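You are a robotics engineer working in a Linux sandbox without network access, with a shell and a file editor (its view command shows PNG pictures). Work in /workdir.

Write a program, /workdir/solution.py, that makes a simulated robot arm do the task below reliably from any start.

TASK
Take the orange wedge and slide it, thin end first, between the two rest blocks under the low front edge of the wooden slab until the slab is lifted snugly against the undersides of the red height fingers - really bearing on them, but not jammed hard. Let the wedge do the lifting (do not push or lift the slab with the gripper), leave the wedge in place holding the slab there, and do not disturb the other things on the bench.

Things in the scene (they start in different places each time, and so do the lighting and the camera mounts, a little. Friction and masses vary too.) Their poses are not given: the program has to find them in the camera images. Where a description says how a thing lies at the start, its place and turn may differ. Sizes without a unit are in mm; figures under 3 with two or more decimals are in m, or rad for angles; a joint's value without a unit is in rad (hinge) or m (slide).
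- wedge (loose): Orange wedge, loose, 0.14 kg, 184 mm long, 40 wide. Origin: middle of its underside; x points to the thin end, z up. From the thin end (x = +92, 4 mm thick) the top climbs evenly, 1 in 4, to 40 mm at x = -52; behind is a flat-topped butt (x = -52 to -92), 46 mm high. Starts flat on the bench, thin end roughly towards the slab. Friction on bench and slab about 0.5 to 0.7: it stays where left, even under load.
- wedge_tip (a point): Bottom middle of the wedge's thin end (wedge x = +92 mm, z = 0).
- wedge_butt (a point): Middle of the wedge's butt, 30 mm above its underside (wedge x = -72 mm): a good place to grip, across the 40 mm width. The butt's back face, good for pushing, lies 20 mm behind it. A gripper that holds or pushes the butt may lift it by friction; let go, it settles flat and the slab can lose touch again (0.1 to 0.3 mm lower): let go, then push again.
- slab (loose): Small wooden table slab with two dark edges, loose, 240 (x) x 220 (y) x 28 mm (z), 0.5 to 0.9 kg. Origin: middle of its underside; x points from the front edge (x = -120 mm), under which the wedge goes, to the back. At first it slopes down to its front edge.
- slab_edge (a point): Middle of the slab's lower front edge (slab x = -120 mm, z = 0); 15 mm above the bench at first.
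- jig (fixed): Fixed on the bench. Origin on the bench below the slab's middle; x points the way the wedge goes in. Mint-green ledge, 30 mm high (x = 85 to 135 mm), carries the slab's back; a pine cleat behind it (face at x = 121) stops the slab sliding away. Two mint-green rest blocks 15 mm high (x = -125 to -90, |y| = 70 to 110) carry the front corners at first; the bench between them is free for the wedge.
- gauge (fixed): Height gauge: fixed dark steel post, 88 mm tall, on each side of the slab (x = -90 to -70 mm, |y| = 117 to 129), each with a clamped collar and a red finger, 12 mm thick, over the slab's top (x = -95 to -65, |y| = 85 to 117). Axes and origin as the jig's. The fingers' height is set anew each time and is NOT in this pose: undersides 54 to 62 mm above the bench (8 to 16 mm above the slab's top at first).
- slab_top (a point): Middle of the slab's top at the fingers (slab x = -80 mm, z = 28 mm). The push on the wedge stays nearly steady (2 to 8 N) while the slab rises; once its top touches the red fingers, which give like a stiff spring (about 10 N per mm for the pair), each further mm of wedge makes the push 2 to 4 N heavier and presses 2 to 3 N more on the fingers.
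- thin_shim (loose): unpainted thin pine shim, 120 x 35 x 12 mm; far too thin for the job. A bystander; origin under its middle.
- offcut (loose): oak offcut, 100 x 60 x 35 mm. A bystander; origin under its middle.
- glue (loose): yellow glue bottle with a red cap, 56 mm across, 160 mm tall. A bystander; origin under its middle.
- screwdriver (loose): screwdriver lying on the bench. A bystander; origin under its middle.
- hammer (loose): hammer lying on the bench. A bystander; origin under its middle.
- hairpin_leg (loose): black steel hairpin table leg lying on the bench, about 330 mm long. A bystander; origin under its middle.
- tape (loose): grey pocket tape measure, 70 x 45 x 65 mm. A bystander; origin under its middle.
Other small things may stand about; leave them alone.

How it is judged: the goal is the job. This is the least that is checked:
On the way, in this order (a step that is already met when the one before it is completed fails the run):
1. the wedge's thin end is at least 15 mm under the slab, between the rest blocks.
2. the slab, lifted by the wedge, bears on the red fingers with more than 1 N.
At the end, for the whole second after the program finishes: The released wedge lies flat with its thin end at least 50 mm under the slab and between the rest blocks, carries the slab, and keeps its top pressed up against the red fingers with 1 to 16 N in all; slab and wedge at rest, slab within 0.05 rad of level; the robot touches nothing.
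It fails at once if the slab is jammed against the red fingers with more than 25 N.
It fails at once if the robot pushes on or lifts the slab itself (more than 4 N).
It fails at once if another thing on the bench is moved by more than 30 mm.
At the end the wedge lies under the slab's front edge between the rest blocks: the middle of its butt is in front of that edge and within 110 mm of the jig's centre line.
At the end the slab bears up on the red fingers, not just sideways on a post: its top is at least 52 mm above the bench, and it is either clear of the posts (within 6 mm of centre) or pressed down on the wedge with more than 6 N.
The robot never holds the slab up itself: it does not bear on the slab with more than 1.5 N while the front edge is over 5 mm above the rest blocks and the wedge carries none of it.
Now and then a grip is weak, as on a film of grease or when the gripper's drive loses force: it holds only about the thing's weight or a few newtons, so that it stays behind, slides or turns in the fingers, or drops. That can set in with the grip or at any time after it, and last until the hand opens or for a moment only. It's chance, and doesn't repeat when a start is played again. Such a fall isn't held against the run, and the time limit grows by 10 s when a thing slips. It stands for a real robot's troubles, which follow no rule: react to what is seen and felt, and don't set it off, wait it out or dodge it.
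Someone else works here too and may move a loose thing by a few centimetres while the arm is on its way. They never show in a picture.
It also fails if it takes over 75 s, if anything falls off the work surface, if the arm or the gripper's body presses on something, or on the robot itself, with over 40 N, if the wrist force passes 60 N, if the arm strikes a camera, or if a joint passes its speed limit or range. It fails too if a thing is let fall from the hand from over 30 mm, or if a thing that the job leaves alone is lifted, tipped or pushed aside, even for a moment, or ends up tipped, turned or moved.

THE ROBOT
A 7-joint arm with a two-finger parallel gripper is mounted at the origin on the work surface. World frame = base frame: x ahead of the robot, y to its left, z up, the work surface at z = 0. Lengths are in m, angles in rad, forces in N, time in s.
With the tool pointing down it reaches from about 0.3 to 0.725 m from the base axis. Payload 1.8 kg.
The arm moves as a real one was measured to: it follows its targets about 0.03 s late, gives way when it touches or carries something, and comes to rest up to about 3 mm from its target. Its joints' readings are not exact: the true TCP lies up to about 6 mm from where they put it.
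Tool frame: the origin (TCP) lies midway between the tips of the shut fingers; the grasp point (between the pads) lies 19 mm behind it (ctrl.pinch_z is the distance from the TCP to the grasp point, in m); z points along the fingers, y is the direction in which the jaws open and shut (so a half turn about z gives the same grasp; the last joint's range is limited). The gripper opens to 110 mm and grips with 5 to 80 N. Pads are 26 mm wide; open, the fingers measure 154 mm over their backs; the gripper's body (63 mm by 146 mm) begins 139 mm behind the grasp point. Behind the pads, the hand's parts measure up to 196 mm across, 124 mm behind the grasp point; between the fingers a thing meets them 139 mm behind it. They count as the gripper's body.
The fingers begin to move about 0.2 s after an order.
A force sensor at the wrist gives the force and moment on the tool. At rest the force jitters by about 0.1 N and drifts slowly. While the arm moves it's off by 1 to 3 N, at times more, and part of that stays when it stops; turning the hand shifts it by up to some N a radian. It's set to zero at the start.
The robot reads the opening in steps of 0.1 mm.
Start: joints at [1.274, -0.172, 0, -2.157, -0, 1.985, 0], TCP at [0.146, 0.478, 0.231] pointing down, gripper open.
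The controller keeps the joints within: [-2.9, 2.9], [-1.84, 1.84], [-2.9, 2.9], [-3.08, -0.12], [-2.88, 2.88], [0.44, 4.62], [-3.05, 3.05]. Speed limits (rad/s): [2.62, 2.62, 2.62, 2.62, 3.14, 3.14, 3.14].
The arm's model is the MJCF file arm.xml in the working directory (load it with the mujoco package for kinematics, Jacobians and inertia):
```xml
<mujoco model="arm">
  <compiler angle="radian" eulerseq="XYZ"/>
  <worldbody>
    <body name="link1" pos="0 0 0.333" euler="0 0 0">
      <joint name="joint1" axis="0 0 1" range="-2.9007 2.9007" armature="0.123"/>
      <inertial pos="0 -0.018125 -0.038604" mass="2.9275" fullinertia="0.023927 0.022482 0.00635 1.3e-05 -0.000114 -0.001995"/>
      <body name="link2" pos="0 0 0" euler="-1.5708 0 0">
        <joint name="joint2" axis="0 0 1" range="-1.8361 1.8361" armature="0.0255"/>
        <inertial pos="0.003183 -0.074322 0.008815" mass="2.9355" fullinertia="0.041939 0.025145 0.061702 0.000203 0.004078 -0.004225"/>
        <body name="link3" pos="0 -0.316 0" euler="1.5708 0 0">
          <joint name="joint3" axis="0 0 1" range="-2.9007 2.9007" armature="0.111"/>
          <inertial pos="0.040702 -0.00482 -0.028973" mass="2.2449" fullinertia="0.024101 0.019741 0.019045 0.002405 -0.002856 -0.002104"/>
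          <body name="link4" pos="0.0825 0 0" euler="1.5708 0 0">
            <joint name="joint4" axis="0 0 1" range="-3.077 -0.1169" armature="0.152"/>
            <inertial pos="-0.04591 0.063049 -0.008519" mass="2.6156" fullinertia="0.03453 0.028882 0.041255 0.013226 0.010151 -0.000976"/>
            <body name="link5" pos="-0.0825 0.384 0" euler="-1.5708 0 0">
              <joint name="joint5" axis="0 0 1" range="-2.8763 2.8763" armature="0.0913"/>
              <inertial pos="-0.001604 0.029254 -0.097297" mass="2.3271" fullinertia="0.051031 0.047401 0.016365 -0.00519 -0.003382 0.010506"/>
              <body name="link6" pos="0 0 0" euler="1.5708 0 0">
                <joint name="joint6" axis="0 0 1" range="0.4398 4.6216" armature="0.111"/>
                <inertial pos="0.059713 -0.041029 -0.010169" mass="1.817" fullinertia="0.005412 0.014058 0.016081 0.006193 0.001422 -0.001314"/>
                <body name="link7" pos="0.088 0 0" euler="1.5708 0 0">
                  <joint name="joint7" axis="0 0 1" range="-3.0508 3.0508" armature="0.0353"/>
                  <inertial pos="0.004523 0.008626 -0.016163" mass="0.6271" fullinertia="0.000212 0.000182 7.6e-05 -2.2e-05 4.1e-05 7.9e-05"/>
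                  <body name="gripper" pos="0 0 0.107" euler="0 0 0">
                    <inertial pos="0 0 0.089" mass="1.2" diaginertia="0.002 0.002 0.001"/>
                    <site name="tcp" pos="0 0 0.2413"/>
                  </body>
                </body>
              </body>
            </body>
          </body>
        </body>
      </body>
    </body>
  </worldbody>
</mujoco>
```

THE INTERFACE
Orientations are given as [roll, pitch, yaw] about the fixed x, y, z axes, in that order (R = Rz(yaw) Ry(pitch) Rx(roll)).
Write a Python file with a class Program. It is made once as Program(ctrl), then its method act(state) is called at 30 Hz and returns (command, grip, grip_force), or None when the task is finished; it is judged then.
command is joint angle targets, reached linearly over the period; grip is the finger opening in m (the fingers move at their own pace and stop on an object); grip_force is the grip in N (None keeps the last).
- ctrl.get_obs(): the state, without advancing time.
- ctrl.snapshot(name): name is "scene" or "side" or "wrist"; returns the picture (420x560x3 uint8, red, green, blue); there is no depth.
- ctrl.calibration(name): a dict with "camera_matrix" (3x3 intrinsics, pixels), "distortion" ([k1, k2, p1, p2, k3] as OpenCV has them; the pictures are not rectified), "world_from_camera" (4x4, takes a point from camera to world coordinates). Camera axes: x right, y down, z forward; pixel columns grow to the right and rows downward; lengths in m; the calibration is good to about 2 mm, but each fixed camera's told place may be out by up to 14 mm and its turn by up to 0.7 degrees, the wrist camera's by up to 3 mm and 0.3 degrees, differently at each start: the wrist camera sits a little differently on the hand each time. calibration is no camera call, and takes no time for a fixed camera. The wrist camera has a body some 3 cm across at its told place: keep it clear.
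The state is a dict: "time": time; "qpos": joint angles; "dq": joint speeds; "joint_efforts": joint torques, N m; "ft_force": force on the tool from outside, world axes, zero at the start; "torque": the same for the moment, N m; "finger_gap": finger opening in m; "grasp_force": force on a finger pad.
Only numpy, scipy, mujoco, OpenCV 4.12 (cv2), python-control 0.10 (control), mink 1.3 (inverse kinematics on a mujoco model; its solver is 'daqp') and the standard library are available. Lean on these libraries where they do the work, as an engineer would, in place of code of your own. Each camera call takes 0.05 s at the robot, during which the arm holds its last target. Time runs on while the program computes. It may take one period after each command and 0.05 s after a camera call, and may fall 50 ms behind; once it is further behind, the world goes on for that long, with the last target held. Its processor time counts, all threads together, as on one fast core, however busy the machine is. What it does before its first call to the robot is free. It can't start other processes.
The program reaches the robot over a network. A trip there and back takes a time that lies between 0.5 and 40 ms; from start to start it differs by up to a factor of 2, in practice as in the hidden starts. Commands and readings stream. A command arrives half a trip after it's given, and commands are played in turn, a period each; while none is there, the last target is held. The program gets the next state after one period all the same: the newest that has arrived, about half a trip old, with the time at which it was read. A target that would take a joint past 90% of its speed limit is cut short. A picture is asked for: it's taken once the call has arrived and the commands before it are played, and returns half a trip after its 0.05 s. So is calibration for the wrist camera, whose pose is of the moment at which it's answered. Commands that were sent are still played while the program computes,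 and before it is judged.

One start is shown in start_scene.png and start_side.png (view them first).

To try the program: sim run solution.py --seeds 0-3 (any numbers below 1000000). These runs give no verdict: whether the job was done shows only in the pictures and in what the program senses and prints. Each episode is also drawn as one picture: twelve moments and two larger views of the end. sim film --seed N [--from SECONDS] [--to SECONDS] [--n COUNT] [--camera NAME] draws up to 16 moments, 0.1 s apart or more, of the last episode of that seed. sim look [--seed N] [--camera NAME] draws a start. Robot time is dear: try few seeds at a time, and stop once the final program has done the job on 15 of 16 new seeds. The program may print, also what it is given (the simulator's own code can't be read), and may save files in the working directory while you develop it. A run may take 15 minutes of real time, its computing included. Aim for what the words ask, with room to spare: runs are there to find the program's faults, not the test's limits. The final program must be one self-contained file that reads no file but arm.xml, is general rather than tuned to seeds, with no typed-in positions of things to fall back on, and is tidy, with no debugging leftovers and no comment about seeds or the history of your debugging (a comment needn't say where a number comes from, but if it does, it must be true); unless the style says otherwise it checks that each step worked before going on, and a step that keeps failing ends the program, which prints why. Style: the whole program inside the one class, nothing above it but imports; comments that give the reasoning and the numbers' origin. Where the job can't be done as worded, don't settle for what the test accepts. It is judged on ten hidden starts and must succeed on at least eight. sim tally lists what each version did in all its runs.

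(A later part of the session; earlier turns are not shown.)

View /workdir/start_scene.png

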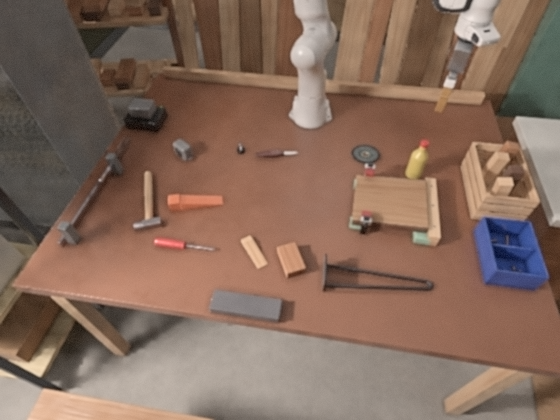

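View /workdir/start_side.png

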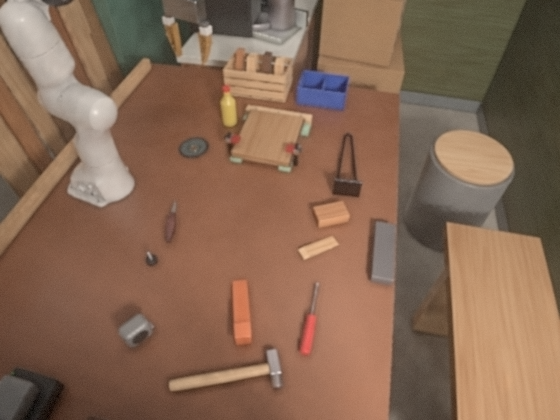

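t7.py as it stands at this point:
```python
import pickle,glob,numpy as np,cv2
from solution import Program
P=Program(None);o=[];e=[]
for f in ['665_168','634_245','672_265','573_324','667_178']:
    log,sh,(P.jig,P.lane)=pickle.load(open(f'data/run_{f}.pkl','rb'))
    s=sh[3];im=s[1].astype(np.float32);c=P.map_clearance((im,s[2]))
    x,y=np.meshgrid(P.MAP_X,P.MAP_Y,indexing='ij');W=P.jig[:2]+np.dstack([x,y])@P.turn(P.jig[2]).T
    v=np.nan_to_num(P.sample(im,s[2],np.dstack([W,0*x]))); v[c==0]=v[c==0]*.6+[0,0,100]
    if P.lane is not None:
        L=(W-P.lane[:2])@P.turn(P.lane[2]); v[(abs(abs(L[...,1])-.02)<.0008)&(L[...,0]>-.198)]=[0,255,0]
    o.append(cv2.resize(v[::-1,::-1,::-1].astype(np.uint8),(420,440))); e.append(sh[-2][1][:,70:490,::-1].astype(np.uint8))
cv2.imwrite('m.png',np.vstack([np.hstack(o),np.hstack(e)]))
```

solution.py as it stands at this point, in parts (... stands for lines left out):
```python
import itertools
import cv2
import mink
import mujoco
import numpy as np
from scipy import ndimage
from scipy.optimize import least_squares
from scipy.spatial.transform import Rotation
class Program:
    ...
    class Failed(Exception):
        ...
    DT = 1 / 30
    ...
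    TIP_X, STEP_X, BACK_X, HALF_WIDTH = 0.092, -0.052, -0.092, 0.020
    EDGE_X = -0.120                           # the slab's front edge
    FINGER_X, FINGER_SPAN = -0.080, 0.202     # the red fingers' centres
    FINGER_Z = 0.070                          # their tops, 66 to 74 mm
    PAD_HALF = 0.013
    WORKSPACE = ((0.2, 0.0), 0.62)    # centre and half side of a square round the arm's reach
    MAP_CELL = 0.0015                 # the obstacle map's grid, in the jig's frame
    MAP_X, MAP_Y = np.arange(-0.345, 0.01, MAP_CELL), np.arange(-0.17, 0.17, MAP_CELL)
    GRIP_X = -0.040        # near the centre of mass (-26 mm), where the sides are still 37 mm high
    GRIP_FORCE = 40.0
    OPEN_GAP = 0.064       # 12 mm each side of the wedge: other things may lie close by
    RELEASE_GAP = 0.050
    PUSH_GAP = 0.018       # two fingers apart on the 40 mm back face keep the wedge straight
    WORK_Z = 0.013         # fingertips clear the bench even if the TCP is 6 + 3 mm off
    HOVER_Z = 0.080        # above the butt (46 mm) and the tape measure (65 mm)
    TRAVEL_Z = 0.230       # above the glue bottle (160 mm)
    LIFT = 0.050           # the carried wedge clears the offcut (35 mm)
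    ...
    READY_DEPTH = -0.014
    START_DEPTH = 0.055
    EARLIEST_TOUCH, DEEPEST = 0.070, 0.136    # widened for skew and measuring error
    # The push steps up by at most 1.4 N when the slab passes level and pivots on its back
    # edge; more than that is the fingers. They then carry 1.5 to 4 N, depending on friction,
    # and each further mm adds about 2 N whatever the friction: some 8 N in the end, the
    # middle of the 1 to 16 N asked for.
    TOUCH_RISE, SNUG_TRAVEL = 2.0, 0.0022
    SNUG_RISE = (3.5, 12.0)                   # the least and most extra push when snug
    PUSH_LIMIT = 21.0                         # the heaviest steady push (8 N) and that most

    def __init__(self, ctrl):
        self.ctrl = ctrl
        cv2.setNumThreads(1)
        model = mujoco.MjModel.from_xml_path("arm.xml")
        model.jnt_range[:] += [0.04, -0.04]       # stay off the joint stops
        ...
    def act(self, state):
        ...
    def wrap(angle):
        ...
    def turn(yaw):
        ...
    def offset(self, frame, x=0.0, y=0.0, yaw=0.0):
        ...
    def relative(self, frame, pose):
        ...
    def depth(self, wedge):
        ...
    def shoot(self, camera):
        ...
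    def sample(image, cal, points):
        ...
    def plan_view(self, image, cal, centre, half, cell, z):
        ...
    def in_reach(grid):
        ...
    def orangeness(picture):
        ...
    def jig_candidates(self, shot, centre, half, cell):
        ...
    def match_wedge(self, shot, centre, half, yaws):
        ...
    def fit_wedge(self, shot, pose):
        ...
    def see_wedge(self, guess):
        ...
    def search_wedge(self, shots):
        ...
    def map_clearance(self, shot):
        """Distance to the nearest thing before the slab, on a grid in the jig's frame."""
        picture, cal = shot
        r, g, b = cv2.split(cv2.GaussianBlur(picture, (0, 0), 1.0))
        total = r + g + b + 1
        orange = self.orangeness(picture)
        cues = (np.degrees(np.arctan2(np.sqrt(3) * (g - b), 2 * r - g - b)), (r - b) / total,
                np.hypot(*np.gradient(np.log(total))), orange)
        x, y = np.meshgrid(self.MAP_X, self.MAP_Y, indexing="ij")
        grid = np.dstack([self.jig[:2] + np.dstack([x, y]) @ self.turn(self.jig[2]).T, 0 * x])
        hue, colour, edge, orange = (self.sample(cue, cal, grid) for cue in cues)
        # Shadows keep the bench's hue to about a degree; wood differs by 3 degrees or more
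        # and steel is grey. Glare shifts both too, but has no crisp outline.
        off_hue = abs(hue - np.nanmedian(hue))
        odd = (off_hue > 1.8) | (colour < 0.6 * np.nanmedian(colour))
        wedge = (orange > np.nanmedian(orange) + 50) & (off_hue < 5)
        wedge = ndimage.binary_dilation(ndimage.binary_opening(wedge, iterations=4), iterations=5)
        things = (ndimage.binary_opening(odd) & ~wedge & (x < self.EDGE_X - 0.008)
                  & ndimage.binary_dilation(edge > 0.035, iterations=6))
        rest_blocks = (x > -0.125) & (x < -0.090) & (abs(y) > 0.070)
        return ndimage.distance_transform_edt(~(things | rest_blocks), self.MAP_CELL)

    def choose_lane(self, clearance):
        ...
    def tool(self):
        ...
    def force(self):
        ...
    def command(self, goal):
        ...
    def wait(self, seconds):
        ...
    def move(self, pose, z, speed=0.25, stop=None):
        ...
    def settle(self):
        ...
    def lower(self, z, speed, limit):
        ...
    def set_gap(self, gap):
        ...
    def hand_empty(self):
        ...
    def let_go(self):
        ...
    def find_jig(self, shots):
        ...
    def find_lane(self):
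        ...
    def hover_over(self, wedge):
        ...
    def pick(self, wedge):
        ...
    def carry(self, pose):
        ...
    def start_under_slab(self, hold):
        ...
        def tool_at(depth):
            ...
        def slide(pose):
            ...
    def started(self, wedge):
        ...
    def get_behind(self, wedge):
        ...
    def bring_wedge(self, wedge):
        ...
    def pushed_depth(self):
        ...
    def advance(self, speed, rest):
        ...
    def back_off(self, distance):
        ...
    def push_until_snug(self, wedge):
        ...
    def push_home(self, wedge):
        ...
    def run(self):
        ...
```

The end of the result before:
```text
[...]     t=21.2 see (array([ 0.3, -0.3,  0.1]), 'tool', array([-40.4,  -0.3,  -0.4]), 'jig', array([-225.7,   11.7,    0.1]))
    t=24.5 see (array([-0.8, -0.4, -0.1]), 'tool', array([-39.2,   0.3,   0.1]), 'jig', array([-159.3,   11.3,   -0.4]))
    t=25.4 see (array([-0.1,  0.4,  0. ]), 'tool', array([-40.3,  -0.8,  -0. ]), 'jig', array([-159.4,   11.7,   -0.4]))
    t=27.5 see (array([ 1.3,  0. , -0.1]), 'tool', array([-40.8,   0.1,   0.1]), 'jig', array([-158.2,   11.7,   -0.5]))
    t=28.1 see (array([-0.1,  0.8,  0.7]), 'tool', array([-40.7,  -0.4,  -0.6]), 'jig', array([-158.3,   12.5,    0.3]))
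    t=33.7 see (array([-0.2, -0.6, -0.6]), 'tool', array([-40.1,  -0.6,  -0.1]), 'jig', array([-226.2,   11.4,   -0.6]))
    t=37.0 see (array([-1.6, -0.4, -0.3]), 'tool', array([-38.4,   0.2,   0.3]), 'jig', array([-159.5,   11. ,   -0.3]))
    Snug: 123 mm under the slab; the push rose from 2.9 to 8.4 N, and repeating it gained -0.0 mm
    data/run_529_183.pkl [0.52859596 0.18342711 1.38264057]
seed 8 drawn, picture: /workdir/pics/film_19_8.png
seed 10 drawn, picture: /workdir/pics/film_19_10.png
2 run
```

```bash
cd /workdir; cat > t7.py <<'E'
import pickle,glob,numpy as np,cv2,sys
from solution import Program
P=Program(None);o=[]
for f in sorted(glob.glob('data/run_*')+glob.glob('old/run_*')):
    log,sh,(P.jig,P.lane)=pickle.load(open(f,'rb'))
    s=sh[3];im=s[1].astype(np.float32);c=P.map_clearance((im,s[2])); r,P.lane=P.choose_lane(c)
    x,y=np.meshgrid(P.MAP_X,P.MAP_Y,indexing='ij');W=P.jig[:2]+np.dstack([x,y])@P.turn(P.jig[2]).T
    v=np.nan_to_num(P.sample(im,s[2],np.dstack([W,0*x]))); v[c==0]=[0,0,255]
    if P.lane is not None:
        L=(W-P.lane[:2])@P.turn(P.lane[2]); v[(abs(abs(L[...,1])-.02)<.0008)&(L[...,0]>-.198)]=[0,255,0]
    o.append(cv2.resize(v[::-1,::-1,::-1].astype(np.uint8)[50:],(380,310)))
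while len(o)%5:o.append(o[0]*0)
cv2.imwrite('m.png',np.vstack([np.hstack(o[i:i+5]) for i in range(0,len(o),5)]))
E
python t7.py
```

View /workdir/m.png

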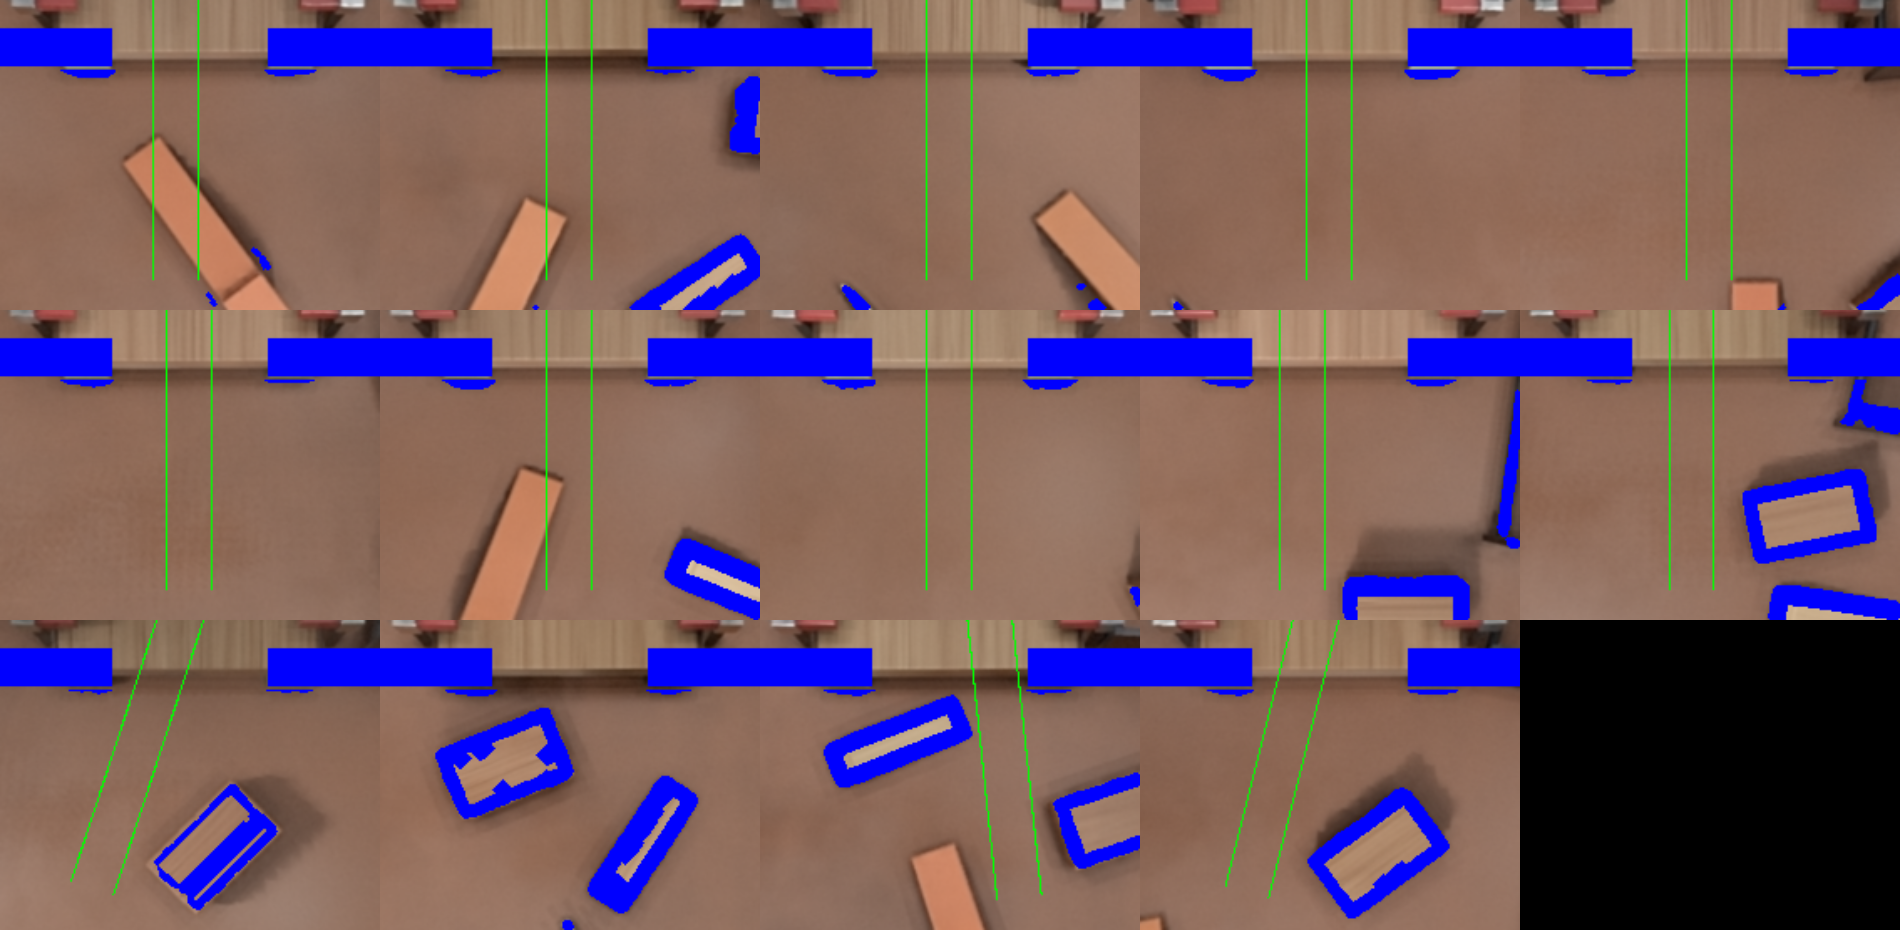

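```bash
cd /workdir; python - <<'E'
s=open('solution.py').read()
a=s.index("        # Shadows keep"); b=s.index("        wedge = ndimage.binary_dilation")
s=s[:a]+'''        # Shadows keep the bench's hue to about a degree, though light off the wedge reddens
        # it a little. Wood is 3 degrees or more yellower, and steel is grey. Glare shifts
        # hue and colour too, but has no crisp outline.
        hue -= np.nanmedian(hue)
        odd = (hue > 1.6) | (hue < -5) | (colour < 0.6 * np.nanmedian(colour))
        wedge = (orange > np.nanmedian(orange) + 50) & (abs(hue) < 5)
'''+s[b:]
s=s.replace("# the heaviest steady push (8 N) and that most","# just above the heaviest steady push (8 N) plus 12")
open('solution.py','w').write(s)
E
python t7.py; cat solution.py
```

View /workdir/m.png

```text
import itertools

import cv2
import mink
import mujoco
import numpy as np
from scipy import ndimage
from scipy.optimize import least_squares
from scipy.spatial.transform import Rotation


class Program:
    """Drives the orange wedge under the slab until the slab bears on the red fingers.

    Find jig and wedge with the fixed cameras and measure them with the wrist camera,
    choose a way in that misses the bystanders, start the wedge under the slab, let go,
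    and push it home by feel. Plane poses are (x, y, yaw); units are m, rad, N and s.
    The steps are generators that yield one joint target per control period.
    """

    class Failed(Exception):
        """A step kept failing; the text says why."""

    DT = 1 / 30

    # Sizes from the task description, in the wedge's and the jig's frames.
    TIP_X, STEP_X, BACK_X, HALF_WIDTH = 0.092, -0.052, -0.092, 0.020
    EDGE_X = -0.120                           # the slab's front edge
    FINGER_X, FINGER_SPAN = -0.080, 0.202     # the red fingers' centres
    FINGER_Z = 0.070                          # their tops, 66 to 74 mm
    PAD_HALF = 0.013

    WORKSPACE = ((0.2, 0.0), 0.62)    # centre and half side of a square round the arm's reach
    MAP_CELL = 0.0015                 # the obstacle map's grid, in the jig's frame
    MAP_X, MAP_Y = np.arange(-0.345, 0.01, MAP_CELL), np.arange(-0.17, 0.17, MAP_CELL)

    GRIP_X = -0.040        # near the centre of mass (-26 mm), where the sides are still 37 mm high
    GRIP_FORCE = 40.0
    OPEN_GAP = 0.064       # 12 mm each side of the wedge: other things may lie close by
    RELEASE_GAP = 0.050
    PUSH_GAP = 0.018       # two fingers apart on the 40 mm back face keep the wedge straight
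    WORK_Z = 0.013         # fingertips clear the bench even if the TCP is 6 + 3 mm off
    HOVER_Z = 0.080        # above the butt (46 mm) and the tape measure (65 mm)
    TRAVEL_Z = 0.230       # above the glue bottle (160 mm)
    LIFT = 0.050           # the carried wedge clears the offcut (35 mm)

    # Depth is how far the thin end is under the slab. By the given sizes the wedge meets the
    # slab at 44 mm, and the slab meets the fingers somewhere from 84 to 122 mm.
    READY_DEPTH = -0.014
    START_DEPTH = 0.055
    EARLIEST_TOUCH, DEEPEST = 0.070, 0.136    # widened for skew and measuring error
    # The push steps up by at most 1.4 N when the slab passes level and pivots on its back
    # edge; more than that is the fingers. They then carry 1.5 to 4 N, depending on friction,
    # and each further mm adds about 2 N whatever the friction: some 8 N in the end, the
    # middle of the 1 to 16 N asked for.
    TOUCH_RISE, SNUG_TRAVEL = 2.0, 0.0022
    SNUG_RISE = (3.5, 12.0)                   # the least and most extra push when snug
    PUSH_LIMIT = 21.0                         # just above the heaviest steady push (8 N) plus 12

    def __init__(self, ctrl):
        self.ctrl = ctrl
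        cv2.setNumThreads(1)
        model = mujoco.MjModel.from_xml_path("arm.xml")
        model.jnt_range[:] += [0.04, -0.04]       # stay off the joint stops
        self.target = mink.Configuration(model)
        self.measured = mink.Configuration(model)
        self.tool_task = mink.FrameTask("tcp", "site", 10.0, 3.0)
        # The spare joint keeps the elbow upright, swinging it only to relieve the last joint.
        self.posture_task = mink.PostureTask(model, [0, 0, 0.03, 0, 0, 0, 0.01])
        self.posture_task.set_target(np.zeros(7))
        self.limits = [mink.ConfigurationLimit(model),
                       mink.VelocityLimit(model, {f"joint{i}": 1.8 for i in range(1, 8)})]
        self.gap = 0.110
        self.state = self.goal = self.jig = self.lane = None
        self.trim = np.zeros(4)
        self.steps = self.run()

    def act(self, state):
        self.state = state
        try:
            return next(self.steps), self.gap, self.GRIP_FORCE
        except StopIteration:
            return None

    # ------------------------------------------------------------ plane poses

    @staticmethod
    def wrap(angle):
        return (angle + np.pi) % (2 * np.pi) - np.pi

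    @staticmethod
    def turn(yaw):
        c, s = np.cos(yaw), np.sin(yaw)
        return np.array([[c, -s], [s, c]])

    def offset(self, frame, x=0.0, y=0.0, yaw=0.0):
        """The world pose of (x, y, yaw) given in a frame."""
        return np.r_[frame[:2] + self.turn(frame[2]) @ [x, y], self.wrap(frame[2] + yaw)]

    def relative(self, frame, pose):
        """A world pose as seen from a frame."""
        return np.r_[(pose[:2] - frame[:2]) @ self.turn(frame[2]), self.wrap(pose[2] - frame[2])]

    def depth(self, wedge):
        """How far the wedge's thin end is under the slab."""
        return self.relative(self.lane, self.offset(wedge, self.TIP_X))[0]

    # ----------------------------------------------------------------- vision

    def shoot(self, camera):
        picture = self.ctrl.snapshot(camera).astype(np.float32)
        return cv2.GaussianBlur(picture, (0, 0), 0.7), self.ctrl.calibration(camera)

    @staticmethod
    def sample(image, cal, points):
        """The image's values at a 2-D array of world points; NaN outside the picture."""
        pose, k = np.asarray(cal["world_from_camera"]), np.asarray(cal["camera_matrix"])
        k1, k2, p1, p2, k3 = cal["distortion"]
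        p = (points - pose[:3, 3]) @ pose[:3, :3]
        x, y = np.moveaxis(p[..., :2] / np.maximum(p[..., 2:], 1e-3), -1, 0)
        r2 = np.minimum(x * x + y * y, 2.0)       # the lens model folds back far off axis
        radial = 1 + r2 * (k1 + r2 * (k2 + r2 * k3))
        u = k[0, 0] * (x * radial + 2 * p1 * x * y + p2 * (r2 + 2 * x * x)) + k[0, 2]
        v = k[1, 1] * (y * radial + 2 * p2 * x * y + p1 * (r2 + 2 * y * y)) + k[1, 2]
        return cv2.remap(image, u.astype(np.float32), v.astype(np.float32), cv2.INTER_LINEAR,
                         borderMode=cv2.BORDER_CONSTANT, borderValue=np.nan)

    def plan_view(self, image, cal, centre, half, cell, z):
        """The image laid onto a square at height z, and each cell's world point."""
        ticks = np.arange(-half, half, cell)
        grid = np.dstack(np.broadcast_arrays(centre[0] + ticks, centre[1] + ticks[:, None], z))
        view = self.sample(image, cal, grid)
        return np.nan_to_num(view, nan=float(np.median(image[::4, ::4]))), grid

    @staticmethod
    def in_reach(grid):
        """The ring the arm can work in (0.3 to 0.725 m), widened by half a wedge."""
        return abs(np.hypot(grid[..., 0], grid[..., 1]) - 0.51) < 0.30

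    @staticmethod
    def orangeness(picture):
        """High on the wedge. Glare adds white, which cancels; pure red is marked down."""
        r, g, b = cv2.split(picture)
        return 2 * r - g - b - 3 * np.maximum(r - 2 * g + b - 0.14 * (r + g + b), 0)

    def jig_candidates(self, shot, centre, half, cell):
        """(score, pose) for each pair of red patches that could be the height fingers."""
        picture, cal = shot
        r, g, b = cv2.split(picture)
        total = r + g + b + 30
        red, grid = self.plan_view((r - 2 * g + b) / total, cal, centre, half, cell, self.FINGER_Z)
        warm = self.plan_view(r - g, cal, centre, half, cell, self.FINGER_Z)[0] > 25
        # The bench is reddish too (about 0.06 against the fingers' 0.2); `warm` rules out blue.
        bench = np.median(red[warm])
        mask = (red > bench + 0.04) & warm
        count, labels, stats, _ = cv2.connectedComponentsWithStats(mask.astype(np.uint8))
        spots = []
        for i in range(1, count):
            # A finger's top is 30 x 32 mm; seen askew it shrinks or shows its sides too.
            if 1.5e-4 < stats[i, cv2.CC_STAT_AREA] * cell ** 2 < 35e-4:
                weight = red[labels == i] - bench
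                spots.append((np.average(grid[labels == i][:, :2], 0, weight), weight.max()))
        mint = (g - np.maximum(r, b)) / total
        found = []
        for (left, red_l), (right, red_r) in itertools.permutations(spots, 2):
            across = left - right
            misfit = abs(np.linalg.norm(across) - self.FINGER_SPAN)
            if misfit > 0.025:
                continue
            yaw = np.arctan2(-across[0], across[1])
            pose = self.offset(np.r_[(left + right) / 2, yaw], -self.FINGER_X)
            # The mint ledge shows beside the slab's back corners: it tells front from back.
            ledge = max(np.percentile(self.plan_view(mint, cal, self.offset(pose, 0.105, y),
                                                     0.035, 0.004, 0.030)[0], 97)
                        for y in (-0.125, 0.125))
            found.append((min(red_l, red_r, 0.15) + 2 * np.clip(ledge, -0.03, 0.04) - 2 * misfit,
                          pose))
        return sorted(found, key=lambda c: -c[0])

    def match_wedge(self, shot, centre, half, yaws):
        """(score, pose) of the best orange bar of the wedge's size with duller flanks."""
        view, grid = self.plan_view(self.orangeness(shot[0]), shot[1], centre, half, 0.004, 0.025)
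        reachable = self.in_reach(grid)
        size, best = view.shape, (-np.inf, None)
        for yaw in yaws:
            # Turned so that this yaw runs along the rows, the wedge is a box of 46 x 10 cells.
            turn = cv2.getRotationMatrix2D((size[0] / 2, size[0] / 2), np.degrees(yaw), 1)
            turned = cv2.warpAffine(view, turn, size, borderMode=cv2.BORDER_REPLICATE)
            flank, end = cv2.blur(turned, (45, 5)), cv2.blur(turned, (5, 9))
            around = (0.7 * np.maximum(np.roll(flank, 9, 0), np.roll(flank, -9, 0))
                      + 0.3 * np.maximum(np.roll(end, 27, 1), np.roll(end, -27, 1)))
            score = cv2.warpAffine(cv2.blur(turned, (45, 9)) - around, turn, size,
                                   flags=cv2.INTER_LINEAR | cv2.WARP_INVERSE_MAP)
            _, top, _, (col, row) = cv2.minMaxLoc(score * reachable)
            if top > best[0]:
                best = (top, np.r_[grid[row, col, :2], yaw])
        return best

    def fit_wedge(self, shot, pose):
        """Fits the outline of the wedge's top to the picture's edges; None if it won't fit."""
        orange = self.orangeness(shot[0])
        sides, ends = np.linspace(-0.119, 0.085, 35), np.linspace(-0.014, 0.014, 8)
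        # Rows: a point of the outline and its outward normal. The sides run on past the butt,
        # where edges would betray a fit that has taken the butt's step for its back.
        outline = np.array([(x, s * self.HALF_WIDTH, 0, s) for x in sides for s in (-1, 1)]
                           + [(s * self.TIP_X, y, s, 0) for y in ends for s in (-1, 1)])
        height = np.where(outline[:, 0] < self.STEP_X, 0.046,
                          0.004 + (self.TIP_X - outline[:, 0]) / 4)
        side, tip, back = outline[:, 2] == 0, outline[:, 2] > 0, outline[:, 2] < 0
        beyond = outline[:, 0] < self.BACK_X
        for reach in (0.016, 0.008, 0.004):
            rotation = self.turn(pose[2])
            points, normals = pose[:2] + outline[:, :2] @ rotation.T, outline[:, 2:] @ rotation.T
            steps = np.arange(-reach, reach + 0.005, 0.0005)
            probes = points[:, None] + steps[:, None] * normals[:, None]
            z = np.broadcast_to(height[:, None], probes.shape[:2])
            profile = self.sample(orange, shot[1], np.dstack([probes, z]))
            # An edge is a fall over 2 mm that lasts 5 mm more; the butt's step is only a line.
            fall = np.nan_to_num(profile[:, :-14] - profile[:, 4:-10])
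            fall *= profile[:, :-14] - profile[:, 14:] > 20
            shift = steps[2:-12][fall.argmax(1)]
            in_jig = (points - self.jig[:2]) @ self.turn(self.jig[2])
            visible = (in_jig[:, 0] < self.EDGE_X - 0.008) | (abs(in_jig[:, 1]) > 0.130)
            end = tip if visible[tip].all() else back
            found = fall.max(1) > 15
            runs_on = np.mean((found & (abs(shift) < 0.003))[beyond])
            good = visible & found & ~beyond
            if (good & side).sum() < 10 or (good & end).sum() < 4:
                return None
            (x, y, nx, ny), shift = outline[good].T, shift[good]
            jacobian = np.c_[nx, ny, x * ny - y * nx]
            fit = least_squares(lambda d: jacobian @ d - shift, np.zeros(3), lambda d: jacobian,
                                loss="soft_l1", f_scale=0.001)
            pose = self.offset(pose, *fit.x)
        agreeing = (abs(fit.fun) < 0.0025).sum() / (visible & ~beyond).sum()
        return pose if agreeing > 0.5 and runs_on < 0.35 else None

    def see_wedge(self, guess):
        """The wedge's pose from a wrist picture, or None if it is not near the guess."""
        shot = self.shoot("wrist")
        pose = self.fit_wedge(shot, guess)
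        if pose is not None:
            return pose
        _, match = self.match_wedge(shot, guess, 0.22, guess[2] + np.radians(range(-45, 46, 5)))
        # A partly hidden wedge is hard to place lengthwise, so try along its axis too.
        for along, start in itertools.product((0, -0.02, 0.02, -0.04, 0.04), (match, guess)):
            pose = self.fit_wedge(shot, self.offset(start, along))
            if pose is not None:
                break
        return pose

    def search_wedge(self, shots):
        """The wedge's rough pose from the fixed cameras, anywhere in the arm's reach."""
        # The thin end points roughly the way the jig does, which settles the half turn.
        yaws = self.jig[2] + np.radians(range(-90, 90, 10))
        score, pose = max((self.match_wedge(shot, *self.WORKSPACE, yaws) for shot in shots),
                          key=lambda match: match[0])
        if score < 25:
            raise self.Failed("the fixed cameras do not show the wedge")
        return pose

    def map_clearance(self, shot):
        """Distance to the nearest thing before the slab, on a grid in the jig's frame."""
        picture, cal = shot
        r, g, b = cv2.split(cv2.GaussianBlur(picture, (0, 0), 1.0))
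        total = r + g + b + 1
        orange = self.orangeness(picture)
        cues = (np.degrees(np.arctan2(np.sqrt(3) * (g - b), 2 * r - g - b)), (r - b) / total,
                np.hypot(*np.gradient(np.log(total))), orange)
        x, y = np.meshgrid(self.MAP_X, self.MAP_Y, indexing="ij")
        grid = np.dstack([self.jig[:2] + np.dstack([x, y]) @ self.turn(self.jig[2]).T, 0 * x])
        hue, colour, edge, orange = (self.sample(cue, cal, grid) for cue in cues)
        # Shadows keep the bench's hue to about a degree, though light off the wedge reddens
        # it a little. Wood is 3 degrees or more yellower, and steel is grey. Glare shifts
        # hue and colour too, but has no crisp outline.
        hue -= np.nanmedian(hue)
        odd = (hue > 1.6) | (hue < -5) | (colour < 0.6 * np.nanmedian(colour))
        wedge = (orange > np.nanmedian(orange) + 50) & (abs(hue) < 5)
        wedge = ndimage.binary_dilation(ndimage.binary_opening(wedge, iterations=4), iterations=5)
< truncated lines 280-320 >
...tool pointing down at (x, y, yaw, z)."""
        self.goal = np.array(goal)
        x, y, yaw, z = self.goal + self.trim
        rotation = mink.SO3.from_matrix(Rotation.from_euler("xyz", [np.pi, 0, yaw]).as_matrix())
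        self.tool_task.set_target(mink.SE3.from_rotation_and_translation(rotation,
                                                                         np.array([x, y, z])))
        for _ in range(2):
            velocity = mink.solve_ik(self.target, [self.tool_task, self.posture_task],
                                     self.DT / 2, "daqp", 1e-6, limits=self.limits)
            self.target.integrate_inplace(velocity, self.DT / 2)
        return self.target.q.copy()

    def wait(self, seconds):
        """Holds still; returns the mean force over the second half of the wait."""
        forces = []
        for _ in range(round(seconds / self.DT)):
            yield self.command(self.goal)
            forces.append(self.force())
        return np.mean(forces[len(forces) // 2:], axis=0)

    def move(self, pose, z, speed=0.25, stop=None):
        """A smooth straight move at a mean speed; returns False if stop() cut it short."""
        start = self.goal.copy()
        way = np.r_[pose[:3], z] - start
        way[2] = self.wrap(way[2])
        length = np.linalg.norm(way[[0, 1, 3]])
        # The root keeps short moves below 1 m/s^2; turns average 0.8 rad/s at most.
        seconds = max(length / speed, np.sqrt(6 * length), abs(way[2]) / 0.8, 0.3)
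        for u in np.linspace(0, 1, int(seconds / self.DT) + 2)[1:]:
            if stop and stop():
                return False
            yield self.command(start + way * u ** 3 * (10 - 15 * u + 6 * u * u))
        return True

    def settle(self):
        """In free air: trims out the few mm by which the arm rests off its target."""
        yield from self.wait(0.15)
        for _ in range(6):
            error = self.goal - self.tool()
            error[2] = self.wrap(error[2])
            self.trim = np.clip(self.trim + 0.17 * error, -0.005, 0.005)
            yield self.command(self.goal)
        yield from self.wait(0.15)

    def lower(self, z, speed, limit):
        """Goes straight down to z; returns False if it met more than `limit` first."""
        rest = yield from self.wait(0.2)
        return (yield from self.move(self.goal, z, speed,
                                     lambda: self.force()[2] - rest[2] > limit))

    def set_gap(self, gap):
        """Moves the fingers and waits until they stand still."""
        self.gap = gap
        yield from self.wait(0.35)            # they start 0.2 s after the order
        for _ in range(20):
            before = self.state["finger_gap"]
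            yield from self.wait(0.1)
            if abs(self.state["finger_gap"] - before) < 0.0003:
                break

    def hand_empty(self):
        return abs(self.state["finger_gap"] - 2 * self.HALF_WIDTH) > 0.005

    def let_go(self):
        yield from self.set_gap(max(self.gap, self.RELEASE_GAP))
        yield from self.move(self.goal, self.HOVER_Z, 0.12)

    # ------------------------------------------------------------------ steps

    def find_jig(self, shots):
        """Looks down on the likeliest places until the wrist camera confirms one."""
        rough = [c for shot in shots for c in self.jig_candidates(shot, *self.WORKSPACE, 0.003)]
        for _, guess in sorted(rough, key=lambda c: -c[0])[:3]:
            # From here the camera, 7 cm ahead of the TCP, is over the slab's front half.
            yield from self.move(self.offset(guess, -0.120), self.TRAVEL_Z)
            yield from self.wait(0.3)
            for _, pose in self.jig_candidates(self.shoot("wrist"), guess, 0.25, 0.0015):
                error = self.relative(guess, pose)
                if np.linalg.norm(error[:2]) < 0.06 and abs(error[2]) < 0.3:
                    return pose
        raise self.Failed("the red height fingers were not found")

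    def find_lane(self):
        """Looks at the bench before the slab, where a bystander may lie in the way."""
        if self.goal[3] < self.TRAVEL_Z - 0.001:
            yield from self.move(self.goal, self.TRAVEL_Z)
        clearance = 0
        for aside in (0.0, 0.05, -0.05):
            yield from self.move(self.offset(self.jig, -0.310, aside), self.TRAVEL_Z)
            yield from self.wait(0.3)
            # A thing looks wider than its footprint from any one place; more views trim it.
            clearance = np.maximum(clearance, self.map_clearance(self.shoot("wrist")))
            room, lane = self.choose_lane(clearance)
            if lane is not None and room > 0.008:
                break
        if lane is None:
            raise self.Failed("other things block every straight way in under the slab")
        return lane

    def hover_over(self, wedge):
        """Lines the open hand up over the wedge, following it if it has been moved."""
        self.gap = self.OPEN_GAP
        for _ in range(5):
            grip = self.offset(wedge, self.GRIP_X)
            if self.goal[3] > self.HOVER_Z + 0.001:
                yield from self.move(grip, 0.130)     # stay above the gauge posts (88 mm)
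            yield from self.move(grip, self.HOVER_Z)
            yield from self.settle()
            seen = self.see_wedge(wedge)
            if seen is None:
                return None
            error, wedge = self.relative(wedge, seen), seen
            if np.linalg.norm(error[:2]) < 0.004 and abs(error[2]) < 0.03:
                yield from self.move(self.offset(wedge, self.GRIP_X), self.HOVER_Z)
                return wedge
        return None

    def pick(self, wedge):
        """Grips the wedge. Returns the tool's pose in the wedge's frame, or None."""
        if not (yield from self.lower(self.WORK_Z, 0.05, 7.0)):
            print("the fingers met something on the way down")
            return None
        yield from self.wait(0.15)
        wedge = self.see_wedge(wedge)
        if wedge is None or np.any(abs(self.relative(wedge, self.tool()) - [self.GRIP_X, 0, 0])
                                   > [0.015, 0.007, 0.12]):
            print("the wedge is not between the fingers")
            return None
        yield from self.set_gap(0.0)
        wedge = self.see_wedge(wedge)
        if wedge is None or self.hand_empty():
            print("the grip missed the wedge")
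            return None
        return self.relative(wedge, self.tool())

    def carry(self, pose):
        """Lifts the gripped wedge and sets it down with the tool at a pose.

        Returns whether it came to lie on the bench, still in the hand.
        """
        carry_z = self.WORK_Z + self.LIFT
        if not ((yield from self.move(self.goal, carry_z, 0.08, self.hand_empty))
                and (yield from self.move(pose, carry_z, 0.14, self.hand_empty))):
            return False
        yield from self.settle()
        # 12 N is enough to press flat a wedge that has turned nose down in the fingers.
        if (yield from self.lower(self.WORK_Z + 0.005, 0.05, 12.0)):
            yield from self.lower(self.WORK_Z - 0.008, 0.008, 3.0)
        return not self.hand_empty() and self.tool()[3] < self.WORK_Z + 0.008

    def start_under_slab(self, hold):
        """Takes the gripped wedge to the lane and slides its thin end under the slab."""
        def tool_at(depth):
            return self.offset(self.offset(self.lane, depth - self.TIP_X), *hold)

        def slide(pose):
            rest = yield from self.wait(0.2)
            yield from self.move(pose, self.goal[3], 0.045, lambda: (
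                self.hand_empty() or np.linalg.norm(self.force() - rest) > 14))

        # A wedge that already reaches under the slab has to come out before it is lifted.
        x, y, skew = self.relative(self.jig, self.offset(self.goal, self.TIP_X - hold[0]))
        if x > self.EDGE_X - 0.012 and abs(y) < 0.130:
            yield from slide(self.offset(self.goal, (self.EDGE_X - 0.025 - x) / np.cos(skew)))
        origin = self.goal.copy()
        if not (yield from self.carry(tool_at(self.READY_DEPTH))):
            if self.hand_empty():
                print("the wedge slipped out of the fingers")
            else:
                print("the wedge did not come down to the bench; taking it back")
                yield from self.carry(origin)
                self.lane = None
            return
        # Seen again, because it may have moved in the fingers.
        yield from self.wait(0.1)
        wedge = self.see_wedge(self.offset(self.lane, self.READY_DEPTH - self.TIP_X))
        if wedge is None:
            print("the wedge is not seen lying in the lane")
            return
        hold = self.relative(wedge, self.tool())
        yield from slide(tool_at(self.START_DEPTH))

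    def started(self, wedge):
        """Whether the wedge lies along the lane with its thin end under the slab."""
        _, aside, skew = self.relative(self.lane, wedge)
        return self.depth(wedge) > 0.020 and abs(aside) < 0.012 and abs(skew) < 0.07

    def get_behind(self, wedge):
        """Puts the fingertips down 10 mm behind the butt; returns whether they got there."""
        self.gap = self.PUSH_GAP
        yield from self.move(self.offset(wedge, self.BACK_X - self.PAD_HALF - 0.010), self.HOVER_Z)
        yield from self.settle()
        if (yield from self.lower(self.WORK_Z, 0.06, 7.0)):
            return True
        print("the fingers met something behind the wedge")
        yield from self.move(self.goal, self.HOVER_Z, 0.12)
        return False

    def bring_wedge(self, wedge):
        """Repeats pick and carry until the wedge is started and the fingers stand behind it."""
        for _ in range(5):
            if self.lane is None:
                self.lane = yield from self.find_lane()
            if wedge is None:
                # Clear the fixed cameras' view and search afresh.
                yield from self.move(self.goal, self.TRAVEL_Z)
                yield from self.wait(0.2)
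                wedge = self.search_wedge([self.shoot("scene"), self.shoot("side")])
            wedge = yield from self.hover_over(wedge)
            if wedge is None:
                print("the wedge is not where it was expected")
                continue
            if not self.started(wedge):
                hold = yield from self.pick(wedge)
                if hold is not None:
                    yield from self.start_under_slab(hold)
                yield from self.let_go()
                yield from self.wait(0.2)
                wedge = self.see_wedge(self.offset(self.tool(), -self.GRIP_X))
            if (wedge is not None and self.lane is not None and self.started(wedge)
                    and (yield from self.get_behind(wedge))):
                return wedge
        raise self.Failed("the wedge could not be started under the slab")

    def pushed_depth(self):
        """The wedge's depth while the fingers are against its back face."""
        return self.depth(self.offset(self.tool(), self.PAD_HALF - self.BACK_X))

    def advance(self, speed, rest):
        """One period's move along the tool's x; returns the push, less the reading at rest."""
        yield self.command(np.r_[self.offset(self.goal, speed * self.DT), self.goal[3]])
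        return (rest - self.force())[:2] @ self.turn(self.goal[2])[:, 0]

    def back_off(self, distance):
        """Unloads the arm, which gives about 1 mm per N, and clears the butt by a distance."""
        lag = self.relative(self.goal, self.tool())[0]
        yield from self.move(self.offset(self.goal, lag - distance), self.goal[3], 0.03)

    def push_until_snug(self, wedge):
        """Pushes until the slab bears on the fingers; returns the final and the steady push."""
        rest = yield from self.wait(0.4)
        loaded_from = max(self.depth(wedge) + 0.005, 0.052)    # the wedge carries the slab
        depths, pushes = [], []
        steady = touch = None
        last = self.relative(self.lane, self.goal)[0] + 0.200  # in case the arm does not follow
        while self.relative(self.lane, self.goal)[0] < last:
            pushes.append((yield from self.advance(0.011 if touch is None else 0.004, rest)))
            depths.append(self.pushed_depth())
            depth, push = depths[-1], np.mean(pushes[-3:])
            if push > self.PUSH_LIMIT or depth > self.DEEPEST:
                break
            if touch is None:
                # The steady push is that of a little while ago, before any rise began.
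                earlier = [p for d, p in zip(depths, pushes)
                           if max(loaded_from, depth - 0.012) < d < depth - 0.003]
                if len(earlier) >= 8 and depth > self.EARLIEST_TOUCH:
                    steady = np.median(earlier)
                    touch = depth if push - steady > self.TOUCH_RISE else None
            elif depth > touch + self.SNUG_TRAVEL or push - steady > self.SNUG_RISE[1]:
                if push - steady > self.SNUG_RISE[0]:
                    return push, steady
                touch = None              # a bump, not a spring: carry on
        yield from self.back_off(0.008)
        raise self.Failed(f"the red fingers were not felt: {push:.1f} N at {depth * 1000:.0f} mm")

    def push_home(self, wedge):
        """Pushes the wedge snug, then lets go and pushes again until it stays put."""
        snug, steady = yield from self.push_until_snug(wedge)
        yield from self.wait(0.2)
        depth = self.pushed_depth()
        for _ in range(3):
            # Let go, the wedge settles flat; the same push again takes up what that lost.
            yield from self.back_off(0.003)
            rest = yield from self.wait(0.4)
            push = 0.0
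            while push < snug - 0.5 and self.pushed_depth() < depth + 0.003:
                push = yield from self.advance(0.009 if push < snug - 3 else 0.003, rest)
            yield from self.wait(0.2)
            gain, depth = self.pushed_depth() - depth, self.pushed_depth()
            if gain < 0.001:
                yield from self.back_off(0.008)
                print(f"Snug: {depth * 1000:.0f} mm under the slab; the push rose from "
                      f"{steady:.1f} to {snug:.1f} N, and repeating it gained {gain * 1000:.1f} mm")
                return
        yield from self.back_off(0.008)
        raise self.Failed("the wedge gives way again after each push")

    def run(self):
        self.target.update(np.asarray(self.state["qpos"]))
        self.goal = self.tool()
        try:
            shots = [self.shoot("scene"), self.shoot("side")]
            self.jig = yield from self.find_jig(shots)
            wedge = yield from self.bring_wedge(self.search_wedge(shots))
            yield from self.push_home(wedge)
        except self.Failed as reason:
            print("Stopped:", reason)
        yield from self.move(self.goal, max(self.goal[3], self.HOVER_Z), 0.12)
        yield from self.wait(0.3)
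```

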